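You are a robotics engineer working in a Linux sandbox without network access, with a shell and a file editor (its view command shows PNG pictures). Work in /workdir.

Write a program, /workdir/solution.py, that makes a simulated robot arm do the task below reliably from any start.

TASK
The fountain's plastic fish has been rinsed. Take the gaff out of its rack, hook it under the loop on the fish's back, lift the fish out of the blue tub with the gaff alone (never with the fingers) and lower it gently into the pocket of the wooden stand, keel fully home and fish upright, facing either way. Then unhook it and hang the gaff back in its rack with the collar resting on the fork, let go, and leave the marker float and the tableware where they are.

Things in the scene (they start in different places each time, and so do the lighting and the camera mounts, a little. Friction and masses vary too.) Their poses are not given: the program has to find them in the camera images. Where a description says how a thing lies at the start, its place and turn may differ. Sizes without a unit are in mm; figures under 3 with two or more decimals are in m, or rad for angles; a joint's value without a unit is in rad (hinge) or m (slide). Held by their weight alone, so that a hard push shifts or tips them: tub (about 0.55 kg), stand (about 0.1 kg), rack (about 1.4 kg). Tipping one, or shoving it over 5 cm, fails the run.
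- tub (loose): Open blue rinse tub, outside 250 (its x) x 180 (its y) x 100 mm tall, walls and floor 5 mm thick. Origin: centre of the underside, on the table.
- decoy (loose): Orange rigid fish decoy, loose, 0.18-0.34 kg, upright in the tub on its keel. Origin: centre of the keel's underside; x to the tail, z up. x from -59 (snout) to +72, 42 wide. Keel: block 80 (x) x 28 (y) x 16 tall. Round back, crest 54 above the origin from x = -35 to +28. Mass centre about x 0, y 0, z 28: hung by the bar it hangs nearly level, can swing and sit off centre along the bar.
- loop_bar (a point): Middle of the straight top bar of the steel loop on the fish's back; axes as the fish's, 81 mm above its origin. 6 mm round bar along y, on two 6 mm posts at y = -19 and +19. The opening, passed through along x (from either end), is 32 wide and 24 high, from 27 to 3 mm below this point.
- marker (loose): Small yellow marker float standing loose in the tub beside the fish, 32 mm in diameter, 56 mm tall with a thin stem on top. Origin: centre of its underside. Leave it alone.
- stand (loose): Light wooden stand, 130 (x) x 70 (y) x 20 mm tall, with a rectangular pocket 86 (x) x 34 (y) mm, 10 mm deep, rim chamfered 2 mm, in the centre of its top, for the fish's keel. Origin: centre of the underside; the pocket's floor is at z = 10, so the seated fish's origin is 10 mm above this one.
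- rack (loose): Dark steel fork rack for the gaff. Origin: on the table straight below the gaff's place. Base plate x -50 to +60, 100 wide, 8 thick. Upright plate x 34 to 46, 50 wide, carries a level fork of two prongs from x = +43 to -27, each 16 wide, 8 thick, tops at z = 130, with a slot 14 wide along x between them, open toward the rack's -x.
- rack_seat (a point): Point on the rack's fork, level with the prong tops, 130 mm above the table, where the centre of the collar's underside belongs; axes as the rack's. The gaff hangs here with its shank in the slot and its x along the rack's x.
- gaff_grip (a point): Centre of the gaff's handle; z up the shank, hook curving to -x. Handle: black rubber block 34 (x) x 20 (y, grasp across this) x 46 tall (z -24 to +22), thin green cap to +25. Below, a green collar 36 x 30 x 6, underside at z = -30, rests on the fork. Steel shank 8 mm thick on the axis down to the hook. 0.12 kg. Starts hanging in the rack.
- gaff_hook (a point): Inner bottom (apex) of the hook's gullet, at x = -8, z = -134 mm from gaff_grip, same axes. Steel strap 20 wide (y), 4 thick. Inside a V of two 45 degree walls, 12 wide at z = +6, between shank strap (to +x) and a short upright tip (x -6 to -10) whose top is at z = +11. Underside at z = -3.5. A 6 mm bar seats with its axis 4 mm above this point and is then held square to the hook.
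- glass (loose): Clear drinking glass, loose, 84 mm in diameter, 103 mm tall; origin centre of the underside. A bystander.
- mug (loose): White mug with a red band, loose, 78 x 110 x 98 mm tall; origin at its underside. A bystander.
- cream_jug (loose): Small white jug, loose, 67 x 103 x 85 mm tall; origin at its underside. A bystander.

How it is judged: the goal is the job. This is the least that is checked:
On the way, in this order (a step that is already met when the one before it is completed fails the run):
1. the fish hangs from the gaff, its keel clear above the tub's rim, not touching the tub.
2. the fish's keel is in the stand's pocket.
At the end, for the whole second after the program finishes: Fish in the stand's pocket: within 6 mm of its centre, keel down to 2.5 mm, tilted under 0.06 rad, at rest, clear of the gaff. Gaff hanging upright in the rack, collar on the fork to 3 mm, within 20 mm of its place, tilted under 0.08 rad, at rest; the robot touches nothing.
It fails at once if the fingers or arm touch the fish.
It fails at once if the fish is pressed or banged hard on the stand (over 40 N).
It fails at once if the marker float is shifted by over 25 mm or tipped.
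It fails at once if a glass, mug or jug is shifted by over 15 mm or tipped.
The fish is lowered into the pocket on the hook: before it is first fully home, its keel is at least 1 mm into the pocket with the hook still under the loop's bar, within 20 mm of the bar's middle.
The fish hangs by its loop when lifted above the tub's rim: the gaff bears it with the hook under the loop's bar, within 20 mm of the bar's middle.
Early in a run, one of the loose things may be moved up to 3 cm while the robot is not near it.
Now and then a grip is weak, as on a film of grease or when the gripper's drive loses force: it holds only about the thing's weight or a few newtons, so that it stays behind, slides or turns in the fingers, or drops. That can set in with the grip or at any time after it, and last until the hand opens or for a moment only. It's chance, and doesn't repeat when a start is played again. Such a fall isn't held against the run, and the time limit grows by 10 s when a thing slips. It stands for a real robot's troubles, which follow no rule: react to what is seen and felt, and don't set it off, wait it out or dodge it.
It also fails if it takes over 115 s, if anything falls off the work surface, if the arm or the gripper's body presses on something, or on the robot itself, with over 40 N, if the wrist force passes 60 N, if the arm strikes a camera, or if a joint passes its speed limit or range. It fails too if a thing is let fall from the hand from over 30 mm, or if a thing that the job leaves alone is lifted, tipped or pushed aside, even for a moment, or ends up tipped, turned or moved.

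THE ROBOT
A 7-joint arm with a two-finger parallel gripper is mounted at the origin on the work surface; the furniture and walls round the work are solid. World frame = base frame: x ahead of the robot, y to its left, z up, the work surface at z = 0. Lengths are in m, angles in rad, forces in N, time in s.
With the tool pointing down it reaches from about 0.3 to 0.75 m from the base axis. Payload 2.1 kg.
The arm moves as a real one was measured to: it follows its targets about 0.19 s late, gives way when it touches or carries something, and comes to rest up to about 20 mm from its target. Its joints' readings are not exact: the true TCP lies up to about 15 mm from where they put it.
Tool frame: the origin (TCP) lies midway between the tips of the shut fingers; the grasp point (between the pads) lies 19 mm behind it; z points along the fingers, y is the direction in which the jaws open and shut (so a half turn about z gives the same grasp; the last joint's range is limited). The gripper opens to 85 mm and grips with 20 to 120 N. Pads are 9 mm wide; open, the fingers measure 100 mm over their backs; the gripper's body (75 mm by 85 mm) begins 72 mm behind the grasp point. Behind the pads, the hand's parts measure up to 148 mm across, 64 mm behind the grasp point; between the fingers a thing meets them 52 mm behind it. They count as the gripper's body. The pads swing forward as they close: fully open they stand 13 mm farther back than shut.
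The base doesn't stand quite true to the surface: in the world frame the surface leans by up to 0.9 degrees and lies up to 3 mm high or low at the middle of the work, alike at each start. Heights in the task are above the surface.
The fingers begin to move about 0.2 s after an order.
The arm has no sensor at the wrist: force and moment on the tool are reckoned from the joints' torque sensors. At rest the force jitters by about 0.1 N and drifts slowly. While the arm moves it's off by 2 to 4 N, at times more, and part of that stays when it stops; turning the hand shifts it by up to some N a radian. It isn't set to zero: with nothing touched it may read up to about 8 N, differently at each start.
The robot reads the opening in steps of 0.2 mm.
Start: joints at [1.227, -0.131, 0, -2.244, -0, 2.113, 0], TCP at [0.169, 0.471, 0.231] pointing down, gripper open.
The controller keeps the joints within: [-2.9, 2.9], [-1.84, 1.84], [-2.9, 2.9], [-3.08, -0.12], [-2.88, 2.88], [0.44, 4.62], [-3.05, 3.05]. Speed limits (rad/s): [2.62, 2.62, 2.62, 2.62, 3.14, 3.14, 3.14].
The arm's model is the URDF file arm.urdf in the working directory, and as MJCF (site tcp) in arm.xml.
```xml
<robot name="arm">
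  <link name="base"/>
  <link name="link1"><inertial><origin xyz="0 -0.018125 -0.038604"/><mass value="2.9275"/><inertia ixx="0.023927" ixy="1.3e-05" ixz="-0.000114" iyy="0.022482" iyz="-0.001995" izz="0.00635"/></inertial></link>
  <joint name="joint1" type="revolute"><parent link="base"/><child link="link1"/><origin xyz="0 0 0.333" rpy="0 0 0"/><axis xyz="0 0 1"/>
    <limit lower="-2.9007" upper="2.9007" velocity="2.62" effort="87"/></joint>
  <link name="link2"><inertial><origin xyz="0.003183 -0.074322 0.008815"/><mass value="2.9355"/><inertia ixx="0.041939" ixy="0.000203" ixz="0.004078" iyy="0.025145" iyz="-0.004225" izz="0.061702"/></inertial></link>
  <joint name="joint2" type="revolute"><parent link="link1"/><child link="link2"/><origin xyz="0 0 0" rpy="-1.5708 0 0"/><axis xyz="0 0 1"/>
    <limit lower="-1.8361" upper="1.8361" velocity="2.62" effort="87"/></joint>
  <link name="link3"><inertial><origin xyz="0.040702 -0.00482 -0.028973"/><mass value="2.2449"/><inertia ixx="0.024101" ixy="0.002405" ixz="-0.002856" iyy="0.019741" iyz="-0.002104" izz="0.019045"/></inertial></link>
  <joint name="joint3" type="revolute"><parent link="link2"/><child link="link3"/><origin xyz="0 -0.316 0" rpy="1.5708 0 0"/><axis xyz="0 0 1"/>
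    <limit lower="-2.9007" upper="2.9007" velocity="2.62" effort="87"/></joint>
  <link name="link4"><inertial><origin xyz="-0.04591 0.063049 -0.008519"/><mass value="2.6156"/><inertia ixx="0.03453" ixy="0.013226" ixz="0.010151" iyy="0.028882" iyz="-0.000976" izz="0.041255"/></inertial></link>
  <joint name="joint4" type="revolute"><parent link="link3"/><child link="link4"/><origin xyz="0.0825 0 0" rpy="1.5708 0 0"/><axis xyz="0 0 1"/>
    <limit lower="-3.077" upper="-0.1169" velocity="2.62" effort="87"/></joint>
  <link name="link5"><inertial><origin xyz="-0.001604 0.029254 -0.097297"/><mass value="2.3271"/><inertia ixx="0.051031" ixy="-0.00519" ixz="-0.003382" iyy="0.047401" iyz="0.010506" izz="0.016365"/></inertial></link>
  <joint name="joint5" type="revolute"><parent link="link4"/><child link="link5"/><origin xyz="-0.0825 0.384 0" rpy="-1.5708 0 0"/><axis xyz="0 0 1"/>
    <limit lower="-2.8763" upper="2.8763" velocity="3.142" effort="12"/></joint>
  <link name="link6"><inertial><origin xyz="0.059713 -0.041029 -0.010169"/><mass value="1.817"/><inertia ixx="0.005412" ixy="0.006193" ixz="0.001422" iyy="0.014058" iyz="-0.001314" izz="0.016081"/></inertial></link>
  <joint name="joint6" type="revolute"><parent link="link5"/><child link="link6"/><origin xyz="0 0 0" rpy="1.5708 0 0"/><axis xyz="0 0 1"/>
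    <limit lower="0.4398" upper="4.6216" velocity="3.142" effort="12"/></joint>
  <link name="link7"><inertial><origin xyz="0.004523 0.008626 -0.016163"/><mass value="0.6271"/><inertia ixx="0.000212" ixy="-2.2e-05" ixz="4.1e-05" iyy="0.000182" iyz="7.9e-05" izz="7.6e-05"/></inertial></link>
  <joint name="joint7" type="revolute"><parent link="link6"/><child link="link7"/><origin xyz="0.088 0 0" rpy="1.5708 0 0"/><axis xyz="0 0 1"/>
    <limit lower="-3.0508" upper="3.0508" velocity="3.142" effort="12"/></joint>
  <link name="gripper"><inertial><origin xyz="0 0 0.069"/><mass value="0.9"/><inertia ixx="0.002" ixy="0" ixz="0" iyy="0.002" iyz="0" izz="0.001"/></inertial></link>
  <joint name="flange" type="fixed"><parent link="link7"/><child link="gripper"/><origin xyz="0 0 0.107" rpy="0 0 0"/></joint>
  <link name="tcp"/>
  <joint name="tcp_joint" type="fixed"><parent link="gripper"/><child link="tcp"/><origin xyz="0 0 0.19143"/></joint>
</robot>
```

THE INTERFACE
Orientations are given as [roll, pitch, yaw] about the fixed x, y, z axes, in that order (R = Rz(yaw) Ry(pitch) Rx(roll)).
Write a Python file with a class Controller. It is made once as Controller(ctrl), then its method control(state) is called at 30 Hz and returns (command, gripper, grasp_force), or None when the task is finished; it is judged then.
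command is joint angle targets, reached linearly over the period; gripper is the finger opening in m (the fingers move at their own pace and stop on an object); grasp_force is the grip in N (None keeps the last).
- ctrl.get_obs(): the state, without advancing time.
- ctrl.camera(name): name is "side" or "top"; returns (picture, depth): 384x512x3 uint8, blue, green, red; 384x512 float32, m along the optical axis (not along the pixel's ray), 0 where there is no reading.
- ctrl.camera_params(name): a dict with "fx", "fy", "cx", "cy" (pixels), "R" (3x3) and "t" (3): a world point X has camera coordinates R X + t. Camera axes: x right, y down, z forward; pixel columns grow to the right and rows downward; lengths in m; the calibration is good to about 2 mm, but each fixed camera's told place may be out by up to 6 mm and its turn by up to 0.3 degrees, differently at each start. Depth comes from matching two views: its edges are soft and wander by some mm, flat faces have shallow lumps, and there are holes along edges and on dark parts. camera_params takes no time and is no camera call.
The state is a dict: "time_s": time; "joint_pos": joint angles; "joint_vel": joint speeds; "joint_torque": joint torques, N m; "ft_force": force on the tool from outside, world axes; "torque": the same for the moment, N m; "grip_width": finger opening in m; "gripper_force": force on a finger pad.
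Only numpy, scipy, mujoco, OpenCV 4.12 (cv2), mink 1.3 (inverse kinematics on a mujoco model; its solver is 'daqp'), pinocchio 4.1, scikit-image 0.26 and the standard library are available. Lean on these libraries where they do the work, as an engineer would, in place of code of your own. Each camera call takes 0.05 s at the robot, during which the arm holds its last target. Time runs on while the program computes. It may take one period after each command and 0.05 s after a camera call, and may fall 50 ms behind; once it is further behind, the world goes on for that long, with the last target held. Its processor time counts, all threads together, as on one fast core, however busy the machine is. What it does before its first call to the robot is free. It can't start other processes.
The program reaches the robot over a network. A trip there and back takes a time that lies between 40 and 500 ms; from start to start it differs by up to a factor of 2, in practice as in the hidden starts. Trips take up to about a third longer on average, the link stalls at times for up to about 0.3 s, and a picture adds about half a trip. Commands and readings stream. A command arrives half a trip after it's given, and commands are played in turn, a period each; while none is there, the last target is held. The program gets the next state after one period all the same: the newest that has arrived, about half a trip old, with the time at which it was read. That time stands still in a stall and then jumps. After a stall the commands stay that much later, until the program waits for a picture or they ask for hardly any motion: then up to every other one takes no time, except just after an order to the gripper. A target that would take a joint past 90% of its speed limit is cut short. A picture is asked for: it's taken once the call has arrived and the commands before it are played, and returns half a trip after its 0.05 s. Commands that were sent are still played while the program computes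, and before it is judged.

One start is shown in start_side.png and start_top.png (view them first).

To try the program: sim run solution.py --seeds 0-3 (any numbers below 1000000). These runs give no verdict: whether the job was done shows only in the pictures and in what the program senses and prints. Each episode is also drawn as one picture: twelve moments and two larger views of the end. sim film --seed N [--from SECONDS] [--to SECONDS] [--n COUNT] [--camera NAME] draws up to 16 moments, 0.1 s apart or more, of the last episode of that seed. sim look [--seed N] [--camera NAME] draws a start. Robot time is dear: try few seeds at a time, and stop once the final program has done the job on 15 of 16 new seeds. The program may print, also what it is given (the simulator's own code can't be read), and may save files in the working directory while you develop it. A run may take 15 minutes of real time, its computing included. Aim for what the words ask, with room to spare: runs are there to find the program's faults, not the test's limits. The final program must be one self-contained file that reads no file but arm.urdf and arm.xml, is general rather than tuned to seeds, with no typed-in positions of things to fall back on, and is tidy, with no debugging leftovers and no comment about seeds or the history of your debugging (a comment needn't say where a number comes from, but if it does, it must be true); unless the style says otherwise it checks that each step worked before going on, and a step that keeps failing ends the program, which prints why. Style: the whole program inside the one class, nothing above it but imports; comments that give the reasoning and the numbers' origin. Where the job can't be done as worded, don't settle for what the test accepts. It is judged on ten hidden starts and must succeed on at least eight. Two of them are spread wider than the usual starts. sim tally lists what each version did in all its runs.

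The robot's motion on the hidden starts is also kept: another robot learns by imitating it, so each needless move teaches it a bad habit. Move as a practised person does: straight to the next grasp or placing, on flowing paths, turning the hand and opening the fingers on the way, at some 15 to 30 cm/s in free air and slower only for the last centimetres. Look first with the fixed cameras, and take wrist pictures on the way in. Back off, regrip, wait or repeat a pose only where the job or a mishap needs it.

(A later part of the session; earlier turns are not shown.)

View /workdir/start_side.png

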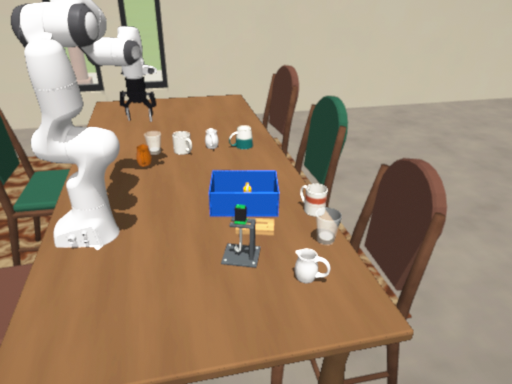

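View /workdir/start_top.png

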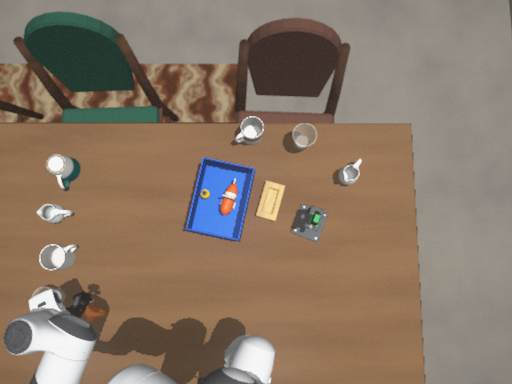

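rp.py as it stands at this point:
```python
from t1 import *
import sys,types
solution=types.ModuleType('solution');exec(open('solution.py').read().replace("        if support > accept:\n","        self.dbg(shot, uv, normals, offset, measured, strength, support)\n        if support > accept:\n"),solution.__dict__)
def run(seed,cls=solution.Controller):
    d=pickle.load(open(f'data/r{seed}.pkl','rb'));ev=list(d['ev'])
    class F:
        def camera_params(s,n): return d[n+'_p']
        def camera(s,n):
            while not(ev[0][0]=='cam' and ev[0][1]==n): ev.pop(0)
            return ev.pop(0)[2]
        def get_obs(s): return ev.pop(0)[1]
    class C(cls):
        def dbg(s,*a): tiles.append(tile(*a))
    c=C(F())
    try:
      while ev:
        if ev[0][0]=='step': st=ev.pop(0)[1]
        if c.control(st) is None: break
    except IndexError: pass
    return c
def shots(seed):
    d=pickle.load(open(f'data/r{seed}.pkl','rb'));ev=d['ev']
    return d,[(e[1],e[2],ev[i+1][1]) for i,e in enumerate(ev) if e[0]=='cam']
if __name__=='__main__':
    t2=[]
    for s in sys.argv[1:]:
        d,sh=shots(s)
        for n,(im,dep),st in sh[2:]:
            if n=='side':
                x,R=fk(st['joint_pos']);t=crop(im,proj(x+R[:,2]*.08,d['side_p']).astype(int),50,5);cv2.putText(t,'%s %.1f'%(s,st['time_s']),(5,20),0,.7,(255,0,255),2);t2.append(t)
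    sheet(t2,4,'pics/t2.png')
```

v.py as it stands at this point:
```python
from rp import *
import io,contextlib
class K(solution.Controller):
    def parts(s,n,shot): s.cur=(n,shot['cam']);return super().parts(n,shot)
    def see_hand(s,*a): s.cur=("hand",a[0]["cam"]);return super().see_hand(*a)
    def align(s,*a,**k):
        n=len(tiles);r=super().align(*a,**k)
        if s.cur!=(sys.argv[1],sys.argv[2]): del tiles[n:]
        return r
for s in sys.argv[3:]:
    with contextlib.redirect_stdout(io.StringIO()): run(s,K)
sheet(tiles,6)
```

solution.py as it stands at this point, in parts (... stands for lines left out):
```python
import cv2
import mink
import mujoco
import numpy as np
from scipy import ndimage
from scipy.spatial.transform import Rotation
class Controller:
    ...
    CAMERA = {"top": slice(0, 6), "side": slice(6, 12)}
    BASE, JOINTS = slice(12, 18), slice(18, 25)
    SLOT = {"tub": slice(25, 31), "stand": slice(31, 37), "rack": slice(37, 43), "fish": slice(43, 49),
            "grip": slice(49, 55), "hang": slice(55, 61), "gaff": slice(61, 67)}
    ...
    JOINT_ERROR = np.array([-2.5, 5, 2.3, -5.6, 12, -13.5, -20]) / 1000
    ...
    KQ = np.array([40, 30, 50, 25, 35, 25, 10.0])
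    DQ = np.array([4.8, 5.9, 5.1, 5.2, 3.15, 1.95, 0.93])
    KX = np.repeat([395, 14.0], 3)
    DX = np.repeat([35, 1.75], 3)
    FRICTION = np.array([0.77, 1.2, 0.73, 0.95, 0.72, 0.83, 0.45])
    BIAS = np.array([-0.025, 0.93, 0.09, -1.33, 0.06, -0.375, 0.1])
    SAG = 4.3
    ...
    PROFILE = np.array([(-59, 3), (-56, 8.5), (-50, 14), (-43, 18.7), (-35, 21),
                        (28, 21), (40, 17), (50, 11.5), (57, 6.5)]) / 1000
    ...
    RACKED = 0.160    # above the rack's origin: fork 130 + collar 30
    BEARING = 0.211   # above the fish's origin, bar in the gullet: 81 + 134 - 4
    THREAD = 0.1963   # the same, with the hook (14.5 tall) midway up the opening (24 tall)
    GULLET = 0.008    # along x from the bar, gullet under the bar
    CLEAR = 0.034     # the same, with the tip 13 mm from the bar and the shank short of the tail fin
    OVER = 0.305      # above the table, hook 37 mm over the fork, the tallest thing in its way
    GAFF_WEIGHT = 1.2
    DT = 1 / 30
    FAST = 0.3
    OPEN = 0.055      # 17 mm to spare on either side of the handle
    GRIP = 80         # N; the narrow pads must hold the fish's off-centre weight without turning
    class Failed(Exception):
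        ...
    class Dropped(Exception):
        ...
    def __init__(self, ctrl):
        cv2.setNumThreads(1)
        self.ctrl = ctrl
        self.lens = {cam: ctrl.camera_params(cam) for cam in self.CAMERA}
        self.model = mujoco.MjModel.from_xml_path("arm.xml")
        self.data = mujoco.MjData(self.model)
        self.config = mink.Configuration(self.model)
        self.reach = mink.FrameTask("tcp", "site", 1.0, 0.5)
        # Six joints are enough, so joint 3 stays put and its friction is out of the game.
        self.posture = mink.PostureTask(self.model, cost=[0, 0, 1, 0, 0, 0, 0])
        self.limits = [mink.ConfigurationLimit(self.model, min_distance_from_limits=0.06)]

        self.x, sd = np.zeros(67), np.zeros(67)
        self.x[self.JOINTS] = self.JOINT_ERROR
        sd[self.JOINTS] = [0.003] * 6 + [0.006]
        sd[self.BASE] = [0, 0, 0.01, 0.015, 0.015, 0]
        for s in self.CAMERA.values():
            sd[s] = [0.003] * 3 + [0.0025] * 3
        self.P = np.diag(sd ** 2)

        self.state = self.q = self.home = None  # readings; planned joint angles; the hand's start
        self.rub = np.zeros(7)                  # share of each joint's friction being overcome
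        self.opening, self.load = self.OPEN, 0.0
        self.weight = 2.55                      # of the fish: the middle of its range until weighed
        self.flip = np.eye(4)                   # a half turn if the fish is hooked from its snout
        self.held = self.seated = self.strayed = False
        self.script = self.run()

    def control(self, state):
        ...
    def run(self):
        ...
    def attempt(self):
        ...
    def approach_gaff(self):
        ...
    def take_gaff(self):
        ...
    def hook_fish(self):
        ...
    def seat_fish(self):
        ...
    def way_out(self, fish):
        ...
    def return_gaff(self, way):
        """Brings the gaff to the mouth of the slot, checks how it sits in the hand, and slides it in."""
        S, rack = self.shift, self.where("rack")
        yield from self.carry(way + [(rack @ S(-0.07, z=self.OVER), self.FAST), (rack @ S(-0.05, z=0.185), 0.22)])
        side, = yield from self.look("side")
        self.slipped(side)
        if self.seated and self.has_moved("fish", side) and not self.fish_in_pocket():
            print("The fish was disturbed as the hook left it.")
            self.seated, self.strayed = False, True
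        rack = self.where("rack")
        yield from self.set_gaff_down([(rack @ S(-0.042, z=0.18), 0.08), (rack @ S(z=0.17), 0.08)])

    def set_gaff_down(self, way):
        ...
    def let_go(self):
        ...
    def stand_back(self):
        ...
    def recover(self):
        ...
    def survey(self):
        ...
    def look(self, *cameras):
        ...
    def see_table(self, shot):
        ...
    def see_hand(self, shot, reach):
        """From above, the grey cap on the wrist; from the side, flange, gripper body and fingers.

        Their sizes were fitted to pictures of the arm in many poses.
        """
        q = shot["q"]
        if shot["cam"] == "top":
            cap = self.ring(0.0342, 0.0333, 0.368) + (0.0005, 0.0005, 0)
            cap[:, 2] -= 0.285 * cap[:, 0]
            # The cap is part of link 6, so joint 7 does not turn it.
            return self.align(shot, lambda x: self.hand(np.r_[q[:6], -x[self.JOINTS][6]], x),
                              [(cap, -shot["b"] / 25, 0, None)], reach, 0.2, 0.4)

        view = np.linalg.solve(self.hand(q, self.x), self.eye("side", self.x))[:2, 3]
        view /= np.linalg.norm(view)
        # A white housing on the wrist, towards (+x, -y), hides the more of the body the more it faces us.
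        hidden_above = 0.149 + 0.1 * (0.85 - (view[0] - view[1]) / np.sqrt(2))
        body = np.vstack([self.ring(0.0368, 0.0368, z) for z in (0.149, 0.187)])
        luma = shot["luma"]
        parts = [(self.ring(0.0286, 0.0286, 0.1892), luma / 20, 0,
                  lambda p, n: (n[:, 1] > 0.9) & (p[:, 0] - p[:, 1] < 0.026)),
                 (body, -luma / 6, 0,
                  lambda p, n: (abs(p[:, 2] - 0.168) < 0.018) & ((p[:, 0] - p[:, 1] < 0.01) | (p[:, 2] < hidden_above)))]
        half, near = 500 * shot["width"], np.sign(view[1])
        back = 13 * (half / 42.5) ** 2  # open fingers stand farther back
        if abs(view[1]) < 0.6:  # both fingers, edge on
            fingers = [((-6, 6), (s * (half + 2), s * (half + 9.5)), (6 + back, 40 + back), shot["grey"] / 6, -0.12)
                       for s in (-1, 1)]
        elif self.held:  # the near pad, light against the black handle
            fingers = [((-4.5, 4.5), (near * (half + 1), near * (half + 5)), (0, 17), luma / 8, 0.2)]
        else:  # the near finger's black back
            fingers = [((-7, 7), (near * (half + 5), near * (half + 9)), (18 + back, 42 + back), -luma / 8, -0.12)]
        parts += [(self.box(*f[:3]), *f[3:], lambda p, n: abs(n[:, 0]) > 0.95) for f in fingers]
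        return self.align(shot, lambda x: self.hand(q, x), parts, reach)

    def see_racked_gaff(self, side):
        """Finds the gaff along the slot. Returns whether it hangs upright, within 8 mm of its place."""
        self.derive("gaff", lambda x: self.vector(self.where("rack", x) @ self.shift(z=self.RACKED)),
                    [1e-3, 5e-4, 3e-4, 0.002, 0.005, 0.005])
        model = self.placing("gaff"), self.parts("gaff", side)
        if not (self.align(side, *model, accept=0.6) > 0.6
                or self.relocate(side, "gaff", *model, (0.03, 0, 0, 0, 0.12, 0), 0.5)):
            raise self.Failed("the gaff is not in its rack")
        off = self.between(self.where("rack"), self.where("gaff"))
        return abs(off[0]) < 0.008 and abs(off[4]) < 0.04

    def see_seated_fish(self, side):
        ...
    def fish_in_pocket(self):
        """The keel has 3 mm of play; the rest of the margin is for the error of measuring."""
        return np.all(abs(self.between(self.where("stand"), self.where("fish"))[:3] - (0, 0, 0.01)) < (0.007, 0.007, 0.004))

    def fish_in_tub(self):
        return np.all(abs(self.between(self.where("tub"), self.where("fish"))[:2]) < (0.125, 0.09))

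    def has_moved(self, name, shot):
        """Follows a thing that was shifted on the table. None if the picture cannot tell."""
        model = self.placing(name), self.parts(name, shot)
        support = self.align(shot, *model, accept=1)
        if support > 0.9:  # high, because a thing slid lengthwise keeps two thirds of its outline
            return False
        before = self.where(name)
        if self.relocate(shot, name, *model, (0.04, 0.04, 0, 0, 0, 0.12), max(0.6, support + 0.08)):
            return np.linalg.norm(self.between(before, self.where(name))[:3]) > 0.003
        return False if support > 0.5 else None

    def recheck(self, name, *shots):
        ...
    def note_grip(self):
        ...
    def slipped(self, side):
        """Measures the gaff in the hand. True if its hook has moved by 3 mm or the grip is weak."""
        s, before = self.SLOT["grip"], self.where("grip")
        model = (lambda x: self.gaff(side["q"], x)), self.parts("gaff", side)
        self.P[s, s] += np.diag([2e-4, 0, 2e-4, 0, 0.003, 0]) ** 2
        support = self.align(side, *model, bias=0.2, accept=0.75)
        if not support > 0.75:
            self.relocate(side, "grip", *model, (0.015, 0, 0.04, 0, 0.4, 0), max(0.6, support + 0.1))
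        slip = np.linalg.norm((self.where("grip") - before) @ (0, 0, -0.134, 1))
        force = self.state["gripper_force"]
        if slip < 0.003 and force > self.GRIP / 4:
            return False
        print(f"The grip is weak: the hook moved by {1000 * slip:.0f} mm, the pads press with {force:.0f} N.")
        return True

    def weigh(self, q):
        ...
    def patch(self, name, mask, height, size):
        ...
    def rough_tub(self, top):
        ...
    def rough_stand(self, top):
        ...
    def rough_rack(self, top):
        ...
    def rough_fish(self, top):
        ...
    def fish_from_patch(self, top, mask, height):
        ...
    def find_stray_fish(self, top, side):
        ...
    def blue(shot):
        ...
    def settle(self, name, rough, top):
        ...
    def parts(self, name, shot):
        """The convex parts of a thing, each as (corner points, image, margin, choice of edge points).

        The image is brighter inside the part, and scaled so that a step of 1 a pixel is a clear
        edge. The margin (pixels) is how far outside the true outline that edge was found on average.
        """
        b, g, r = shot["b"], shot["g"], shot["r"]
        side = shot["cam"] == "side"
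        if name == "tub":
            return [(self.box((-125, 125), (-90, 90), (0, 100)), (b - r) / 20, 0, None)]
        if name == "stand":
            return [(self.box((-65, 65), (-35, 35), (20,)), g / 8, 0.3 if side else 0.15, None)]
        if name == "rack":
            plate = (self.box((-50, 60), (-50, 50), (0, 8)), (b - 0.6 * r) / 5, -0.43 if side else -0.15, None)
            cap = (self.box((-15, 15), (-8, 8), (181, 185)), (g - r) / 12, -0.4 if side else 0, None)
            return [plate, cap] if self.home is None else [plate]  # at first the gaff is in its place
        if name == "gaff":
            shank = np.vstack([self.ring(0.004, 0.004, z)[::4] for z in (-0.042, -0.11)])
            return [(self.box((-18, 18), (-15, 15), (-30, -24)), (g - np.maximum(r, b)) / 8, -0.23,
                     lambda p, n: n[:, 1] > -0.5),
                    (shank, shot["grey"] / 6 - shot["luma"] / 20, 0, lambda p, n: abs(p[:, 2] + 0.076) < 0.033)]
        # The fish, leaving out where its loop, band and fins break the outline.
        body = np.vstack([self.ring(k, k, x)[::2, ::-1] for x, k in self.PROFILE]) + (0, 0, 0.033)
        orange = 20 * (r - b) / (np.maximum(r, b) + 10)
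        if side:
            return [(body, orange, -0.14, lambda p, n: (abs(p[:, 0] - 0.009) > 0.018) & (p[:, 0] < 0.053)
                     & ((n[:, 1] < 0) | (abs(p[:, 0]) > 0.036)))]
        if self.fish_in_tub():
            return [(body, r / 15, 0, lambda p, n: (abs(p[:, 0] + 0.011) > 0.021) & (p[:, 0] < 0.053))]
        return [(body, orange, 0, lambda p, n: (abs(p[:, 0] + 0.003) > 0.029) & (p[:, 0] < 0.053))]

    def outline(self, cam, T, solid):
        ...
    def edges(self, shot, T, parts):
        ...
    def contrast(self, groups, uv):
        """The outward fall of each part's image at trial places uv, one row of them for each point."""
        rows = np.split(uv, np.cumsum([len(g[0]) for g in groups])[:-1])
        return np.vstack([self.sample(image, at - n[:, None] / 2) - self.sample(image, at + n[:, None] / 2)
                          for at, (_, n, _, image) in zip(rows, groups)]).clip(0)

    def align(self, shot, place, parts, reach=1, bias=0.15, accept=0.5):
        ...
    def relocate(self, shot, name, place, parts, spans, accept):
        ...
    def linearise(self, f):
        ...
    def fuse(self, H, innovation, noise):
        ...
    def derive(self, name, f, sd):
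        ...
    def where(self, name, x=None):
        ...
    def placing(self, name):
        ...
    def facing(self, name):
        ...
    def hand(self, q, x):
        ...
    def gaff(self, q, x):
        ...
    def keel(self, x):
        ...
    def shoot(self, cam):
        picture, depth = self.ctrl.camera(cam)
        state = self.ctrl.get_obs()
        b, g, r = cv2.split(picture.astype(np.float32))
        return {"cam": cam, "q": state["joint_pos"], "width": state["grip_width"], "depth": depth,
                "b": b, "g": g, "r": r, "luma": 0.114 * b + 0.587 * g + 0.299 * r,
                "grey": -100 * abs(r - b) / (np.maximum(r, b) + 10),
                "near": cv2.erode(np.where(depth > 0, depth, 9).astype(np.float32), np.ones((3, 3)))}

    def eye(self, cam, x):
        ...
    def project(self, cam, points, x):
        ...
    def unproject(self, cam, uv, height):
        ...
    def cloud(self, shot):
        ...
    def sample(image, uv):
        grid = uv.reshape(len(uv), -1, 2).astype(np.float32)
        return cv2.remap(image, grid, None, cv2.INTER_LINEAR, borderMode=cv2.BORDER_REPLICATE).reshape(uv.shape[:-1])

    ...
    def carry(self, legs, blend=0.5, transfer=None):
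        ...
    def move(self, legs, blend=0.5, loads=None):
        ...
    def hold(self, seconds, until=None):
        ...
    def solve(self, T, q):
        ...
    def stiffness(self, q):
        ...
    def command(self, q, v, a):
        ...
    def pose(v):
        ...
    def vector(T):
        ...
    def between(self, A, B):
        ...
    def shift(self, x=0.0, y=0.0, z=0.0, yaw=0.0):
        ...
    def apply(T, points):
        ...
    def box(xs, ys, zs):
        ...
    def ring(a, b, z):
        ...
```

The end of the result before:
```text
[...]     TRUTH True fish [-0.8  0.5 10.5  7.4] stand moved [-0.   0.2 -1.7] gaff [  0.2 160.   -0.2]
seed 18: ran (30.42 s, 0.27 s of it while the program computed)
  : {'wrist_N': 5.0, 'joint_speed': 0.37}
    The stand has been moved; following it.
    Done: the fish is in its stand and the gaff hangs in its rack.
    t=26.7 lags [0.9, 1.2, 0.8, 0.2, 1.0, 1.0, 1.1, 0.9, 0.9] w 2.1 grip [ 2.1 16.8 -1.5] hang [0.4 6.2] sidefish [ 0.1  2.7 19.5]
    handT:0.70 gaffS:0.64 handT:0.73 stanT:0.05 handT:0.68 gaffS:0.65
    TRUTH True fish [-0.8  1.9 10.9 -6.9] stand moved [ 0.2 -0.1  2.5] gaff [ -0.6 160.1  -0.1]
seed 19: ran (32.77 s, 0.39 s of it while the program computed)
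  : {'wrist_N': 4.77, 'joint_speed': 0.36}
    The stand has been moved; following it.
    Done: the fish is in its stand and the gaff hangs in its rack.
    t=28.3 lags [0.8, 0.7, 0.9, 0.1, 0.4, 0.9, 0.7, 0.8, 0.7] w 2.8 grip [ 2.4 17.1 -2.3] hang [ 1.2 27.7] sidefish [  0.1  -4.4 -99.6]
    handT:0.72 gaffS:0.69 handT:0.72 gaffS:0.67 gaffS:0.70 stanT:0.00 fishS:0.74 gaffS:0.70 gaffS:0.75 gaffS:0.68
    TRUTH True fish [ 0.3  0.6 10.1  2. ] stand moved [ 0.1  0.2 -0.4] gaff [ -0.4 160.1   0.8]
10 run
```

```bash
cd /workdir; python v.py fish side 19 18; cp pics/t.png pics/t2.png; sed -i 's/^sheet(tiles,6)/sheet(tiles[:12]+tiles[12:][-24:],6)/' v.py; python v.py gaff side 11 18 19
```

View /workdir/pics/t.png

View /workdir/pics/t2.png

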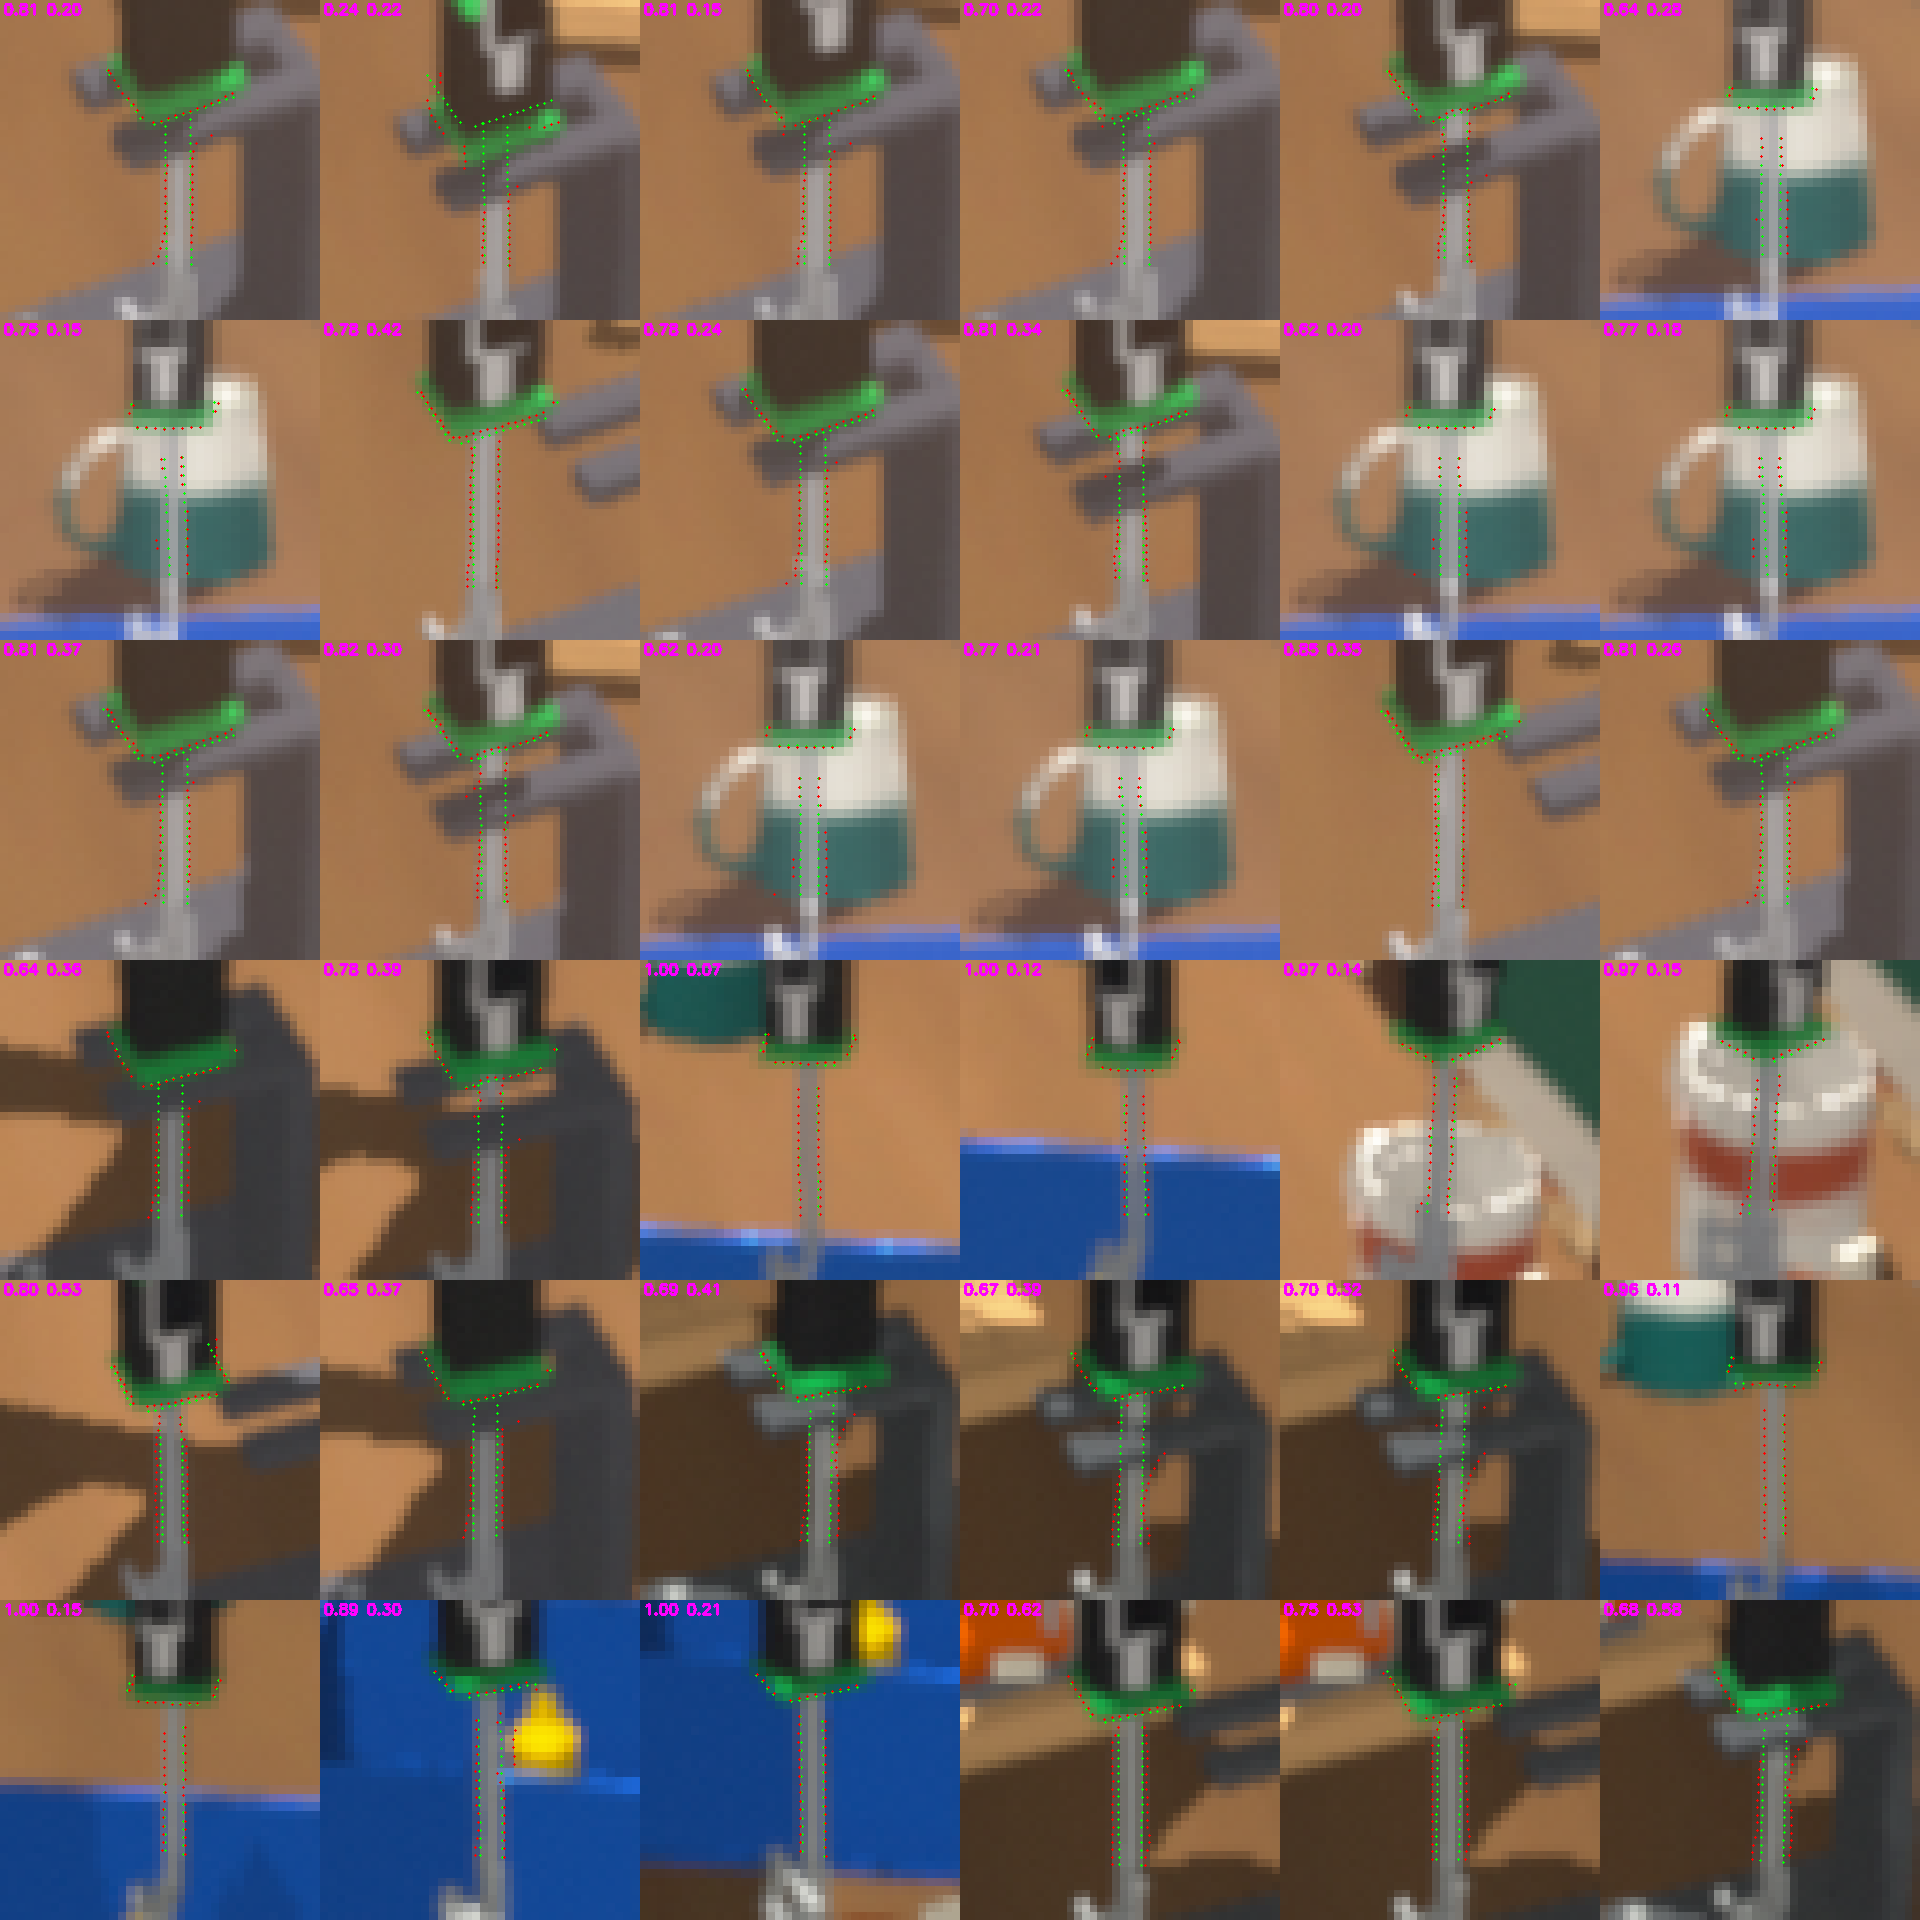

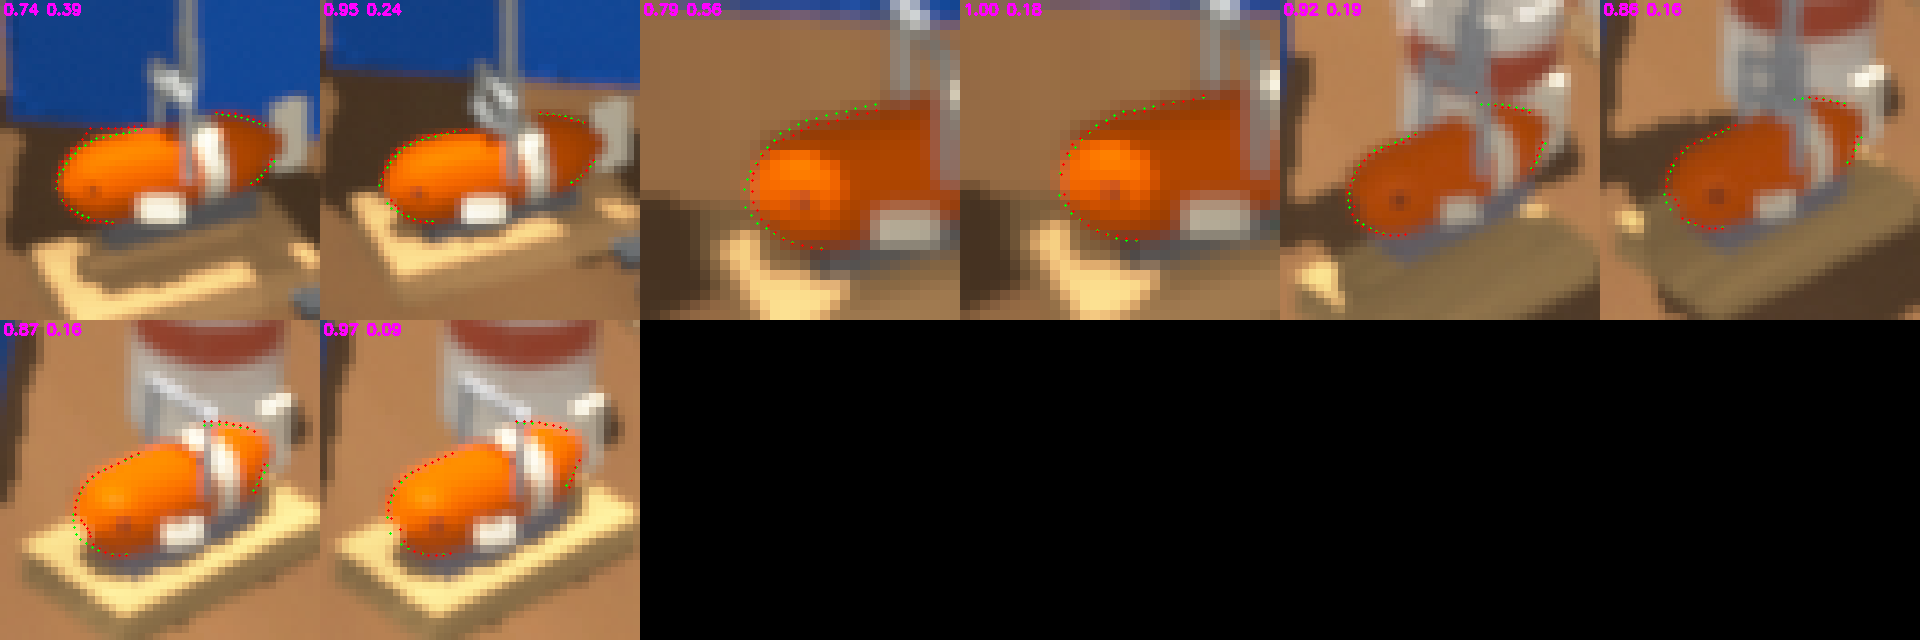

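```bash
cd /workdir; python - <<'E'
s=open('solution.py').read()
def R(o,n):
    global s
    assert o in s,o; s=s.replace(o,n)
R('''            shank = np.vstack([self.ring(0.004, 0.004, z)[::4] for z in (-0.042, -0.11)])
''','''            shank = np.vstack([self.ring(0.004, 0.004, z)[::4] for z in (-0.042, -0.108)])
            steely = -np.sqrt(sum((c - k) ** 2 for c, k in zip((b, g, r), self.steel))) / 8
''')
R('''shot["grey"] / 6 - shot["luma"] / 20, 0, lambda p, n: abs(p[:, 2] + 0.076) < 0.033''','''steely, 0, lambda p, n: abs(p[:, 2] + 0.075) < 0.032''')
R('''        model = self.placing("gaff"), self.parts("gaff", side)
''','''        if self.steel is None:
            axis = self.apply(self.where("gaff"), np.linspace((0, 0, -0.065), (0, 0, -0.105), 15))
            self.steel = [np.median(self.sample(side[c], self.project("side", axis, self.x)[0])) for c in "bgr"]
        model = self.placing("gaff"), self.parts("gaff", side)
''')
R('''        self.held = self.seated''','''        self.steel = None                       # the shank's colour in this light
        self.held = self.seated''')
R("orange = 20 * (r - b) / (np.maximum(r, b) + 10)","orange = (0.5 * r - b) / 6  # about zero on the table, lit or shaded")
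R('''                "grey": -100 * abs(r - b) / (np.maximum(r, b) + 10),
''','')
R('''            fingers = [((-6, 6), (s * (half + 2), s * (half + 9.5)), (6 + back, 40 + back), shot["grey"] / 6, -0.12)
                       for s in (-1, 1)]''','''            grey = -17 * abs(shot["r"] - shot["b"]) / (np.maximum(shot["r"], shot["b"]) + 10)
            fingers = [((-6, 6), (s * (half + 2), s * (half + 9.5)), (6 + back, 40 + back), grey, -0.12) for s in (-1, 1)]''')
R('''bias=0.2, accept=0.75)
        if not support > 0.75:''','''bias=0.2, accept=0.7)
        if not support > 0.7:''')
R("max(0.6, support + 0.1))","max(0.6, support + 0.17))")
R("moved by 3 mm","moved by 4 mm");R("slip < 0.003","slip < 0.004")
R('''    def has_moved(self, name, shot):
        """Follows a thing that was shifted on the table. None if the picture cannot tell."""''','''    def has_moved(self, name, shot, enough=0.9):
        """Follows a thing that was shifted on the table. None if the picture cannot tell.

        A thing slid lengthwise keeps two thirds of its outline, so `enough` must be well above that.
        """''')
R("if support > 0.9:  # high, because a thing slid lengthwise keeps two thirds of its outline","if support > enough:")
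R("A thing slid lengthwise keeps two thirds of its outline, so `enough` must be well above that.","It stayed if `enough` of its outline still fits; a box slid lengthwise keeps two thirds.")
R('self.has_moved("fish", side)','self.has_moved("fish", side, 0.5)')
open('solution.py','w').write(s)
E
cat > ev.py <<'E'
from rp import *
import io,contextlib,collections
A=collections.defaultdict(list)
class K(solution.Controller):
    def parts(s,n,shot): s.cur=n;return super().parts(n,shot)
    def see_hand(s,*a): s.cur='hand';return super().see_hand(*a)
    def align(s,shot,*a,**k):
        r=super().align(shot,*a,**k);A[s.cur+shot['cam']].append(round(float(r),2));return r
for s in sys.argv[1:]:
    A.clear();o=io.StringIO()
    with contextlib.redirect_stdout(o): c=run(s,K)
    print(s,A['gaffside'],A['fishside'],(c.x[[56,59]]*1e3).round(1),(c.between(c.where('stand'),c.where('fish'))[[0,1,5]]*1e3).round(1),[l for l in o.getvalue().split('\n') if l and 'stand has been' not in l and 'Done' not in l])
E
python ev.py $(seq 4 19)
```

```text
4 [0.78, 0.82, 0.88, 1.0, 0.97, 0.98, 1.0, 0.74] [0.82, 0.89, 0.86] [  0.4 -27.9] [-0.6  0.5 11.9] []
5 [0.9, 0.73, 0.96, 0.98, 0.99, 0.95, 0.94, 0.9] [0.93, 0.88, 0.84] [ 2.3 37.1] [ 0.1  1.7 -4.8] []
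6 [0.85, 0.25, 0.85, 0.84, 0.81, 1.0, 0.91, 0.94, 0.98, 1.0, 0.88] [0.94, 0.94, 0.92] [ 0.6 -6. ] [-0.3  0.8 12.7] ['The grip is weak: the hook moved by 17 mm, the pads press with 6 N.']
7 [0.78, 0.67, 0.66, 0.87, 1.0, 1.0, 1.0, 0.76, 0.78] [1.0, 0.98, 0.87] [ 0.5 -9.4] [ 1.1 -0.6  9.8] []
8 [0.93, 0.82, 0.96, 0.88, 0.98, 0.98, 0.92, 0.93] [0.95, 1.0, 0.93] [  0.9 -18.5] [-0.5  0.9 22.8] []
9 [0.82, 0.85, 0.86, 0.86, 0.96, 0.98, 0.89, 0.86] [0.91, 0.93, 0.86] [  0.3 -16.2] [-0.   0.6 17.1] []
10 [0.74, 0.85, 0.81, 0.67, 0.72, 0.6, 0.81, 0.53, 0.77, 0.68, 0.9, 0.81] [0.77, 0.95, 0.95] [ 0.3 63.8] [ 0.7  0.9 -7.8] ['The grip is weak: the hook moved by 10 mm, the pads press with 78 N.', 'The grip is weak: the hook moved by 12 mm, the pads press with 78 N.', 'The grip is weak: the hook moved by 7 mm, the pads press with 79 N.']
11 [0.89, 0.24, 0.86, 0.79, 0.87, 0.98, 0.89, 0.86] [0.0] [623.6   0. ] [-133.1  431.6   37.9] ['The grip is weak: the hook moved by 15 mm, the pads press with 8 N.', 'The grip is weak: the hook moved by 0 mm, the pads press with 0 N.', 'Stopped: the place [ 0.32 -0.75  0.22] is out of reach.']
12 [0.8, 0.84, 0.98, 0.98, 1.0, 1.0, 1.0, 0.84] [0.93, 1.0, 0.98] [ 0.9 -3.8] [ 0.7  0.2 -2.5] []
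13 [0.88, 0.88, 1.0, 1.0, 0.97, 0.97, 1.0, 0.86] [0.93, 1.0, 1.0] [ 2.4 24.2] [ -0.9   1.7 -18.8] []
14 [0.9, 0.77, 0.97, 1.0, 0.97, 1.0, 0.94, 0.87] [1.0, 0.98, 0.83] [1.  2.7] [-0.1  0.3 -8.5] []
15 [0.73, 0.77, 0.83, 0.89, 1.0, 0.97, 0.66, 0.76, 0.76] [0.98, 0.97, 0.98] [  0.6 -13.6] [  0.1   0.6 -16.2] []
16 [0.83, 0.81, 1.0, 1.0, 1.0, 1.0, 1.0, 0.83] [0.95, 0.82, 0.92] [1.7 8.3] [-0.   1.1  2.3] []
17 [0.84, 0.8, 1.0, 1.0, 0.99, 0.98, 0.96, 0.85] [0.9, 0.98, 0.93] [  0.8 -27.5] [-0.2  0.5 32.5] []
18 [0.92, 0.85, 1.0, 1.0, 0.97, 0.95, 0.94, 0.92] [0.89, 0.84, 0.87] [0.3 7.2] [ -0.2   1.2 -10.4] []
19 [0.74, 0.82, 0.71, 0.85, 0.87, 1.0, 0.93, 0.86] [1.0, 0.93, 0.46, 0.93] [ 1.1 27.4] [   0.6   -5.  -131.2] []
numpy/_core/fromnumeric.py:3860: RuntimeWarning: Mean of empty slice.
  return _methods._mean(a, axis=axis, dtype=dtype,
numpy/_core/_methods.py:144: RuntimeWarning: invalid value encountered in scalar divide
  ret = ret.dtype.type(ret / rcount)
```

```bash
cd /workdir; python - <<'E'
s=open('solution.py').read()
def R(o,n):
    global s
    assert o in s,o; s=s.replace(o,n)
R('''            steely = -np.sqrt(sum((c - k) ** 2 for c, k in zip((b, g, r), self.steel))) / 8
''','''            # The steel glints and passes before things of every shade: any change of colour counts.
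''')
R("steely, 0,","np.dstack([b, g, r]) / 10, 0,")
a=s.index("        if self.steel is None");b=s.index('        model = self.placing("gaff")');s=s[:a]+s[b:]
R('''        self.steel = None                       # the shank's colour in this light
''','')
a=s.index('        """The outward fall');b=s.index("    def align")
s=s[:a]+'''        """The outward fall (in colour: change) of each part's image at trial places, a row for each point."""
        rows = np.split(uv, np.cumsum([len(g[0]) for g in groups])[:-1])
        falls = [self.sample(image, at - n[:, None] / 2) - self.sample(image, at + n[:, None] / 2)
                 for at, (_, n, _, image) in zip(rows, groups)]
        return np.vstack([f.clip(0) if f.ndim == 2 else np.linalg.norm(f, axis=2) for f in falls])

'''+s[b:]
R('''        return cv2.remap(image, grid, None, cv2.INTER_LINEAR, borderMode=cv2.BORDER_REPLICATE).reshape(uv.shape[:-1])''','''        values = cv2.remap(image, grid, None, cv2.INTER_LINEAR, borderMode=cv2.BORDER_REPLICATE)
        return values.reshape(uv.shape[:-1] + image.shape[2:])''')
R('''            return np.linalg.norm(self.between(before, self.where(name))[:3]) > 0.003
''','''            points = np.vstack([g[0] for g in self.edges(shot, before, model[1])] or [np.zeros(3)])
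            old, new = (self.project(shot["cam"], self.apply(T, points), self.x)[0] for T in (before, self.where(name)))
            return np.linalg.norm(new - old, axis=1).mean() > 2  # less is within what a change of light can do
''')
open('solution.py','w').write(s)
E
python ev.py $(seq 4 19) 2>/dev/null
```

```text
4 [0.81, 0.89, 0.88, 1.0, 0.97, 0.97, 1.0, 0.77] [0.82, 0.89, 0.83] [  0.4 -29.3] [-0.6  0.5 11.9] []
5 [0.94, 0.8, 0.96, 0.98, 0.99, 0.97, 0.97, 0.94] [0.95, 0.88, 0.84] [ 2.2 32.5] [ 0.1  1.7 -5. ] []
6 [0.87, 0.34, 0.79, 0.87, 0.82, 0.98, 0.95, 0.92, 0.95, 1.0, 0.91] [0.94, 0.94, 0.92] [ 0.7 -5.6] [-0.3  0.8 12.6] ['The grip is weak: the hook moved by 23 mm, the pads press with 6 N.']
7 [0.91, 0.84, 0.93, 0.98, 1.0, 0.98, 0.88, 0.92] [1.0, 0.98, 0.87] [ 0.6 -9.8] [ 1.1 -0.6  9.8] []
8 [0.94, 0.9, 1.0, 0.88, 1.0, 1.0, 0.92, 0.94] [0.95, 1.0, 0.93] [  0.9 -21. ] [-0.5  0.9 22.8] []
9 [0.86, 0.91, 0.86, 0.84, 0.96, 1.0, 0.89, 0.88] [0.93, 0.93, 0.86] [  0.2 -20.1] [-0.   0.6 17.2] []
10 [0.86, 0.89, 0.83, 1.0, 0.86, 1.0, 1.0, 0.87] [1.0, 0.95, 0.95] [ 0.1 14.2] [ 0.7  0.9 -7.9] []
11 [0.91, 0.29, 0.88, 0.8, 0.87, 0.96, 0.89, 0.91] [0.0] [623.6   0. ] [-133.1  431.6   37.8] ['The grip is weak: the hook moved by 15 mm, the pads press with 8 N.', 'The grip is weak: the hook moved by 0 mm, the pads press with 0 N.', 'Stopped: the place [ 0.33 -0.72  0.21] is out of reach.']
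12 [0.83, 0.89, 0.95, 0.96, 1.0, 0.98, 1.0, 0.86] [0.93, 1.0, 0.98] [ 0.9 -3.5] [ 0.7  0.2 -2.7] []
13 [0.89, 0.86, 1.0, 0.98, 0.97, 0.97, 1.0, 0.84] [0.93, 1.0, 1.0] [ 2.4 23.9] [ -0.9   1.7 -18.6] []
14 [0.9, 0.89, 0.92, 0.98, 0.76, 0.89, 0.97, 0.88] [1.0, 0.98, 0.83] [ 1.2 -5.7] [-0.1  0.4 -8.1] []
15 [0.87, 0.89, 1.0, 1.0, 0.92, 0.95, 0.85, 0.89] [0.98, 0.97, 0.98] [  0.3 -12.2] [  0.1   0.5 -16.4] []
16 [0.83, 0.85, 1.0, 1.0, 0.94, 1.0, 1.0, 0.88] [0.95, 0.82, 0.92] [1.7 7. ] [-0.   1.1  2.2] []
17 [0.84, 0.83, 1.0, 0.98, 0.99, 0.98, 0.96, 0.89] [0.9, 0.98, 0.93] [  0.8 -26.1] [-0.2  0.5 32.4] []
18 [0.92, 0.89, 1.0, 1.0, 0.97, 0.98, 0.94, 0.92] [0.89, 0.84, 0.87] [0.3 8.3] [ -0.2   1.2 -10.3] []
19 [0.91, 0.94, 0.96, 1.0, 0.86, 1.0, 1.0, 0.93] [1.0, 0.93, 0.46, 0.93] [ 1.1 28.2] [   0.6   -5.  -131.3] []
```

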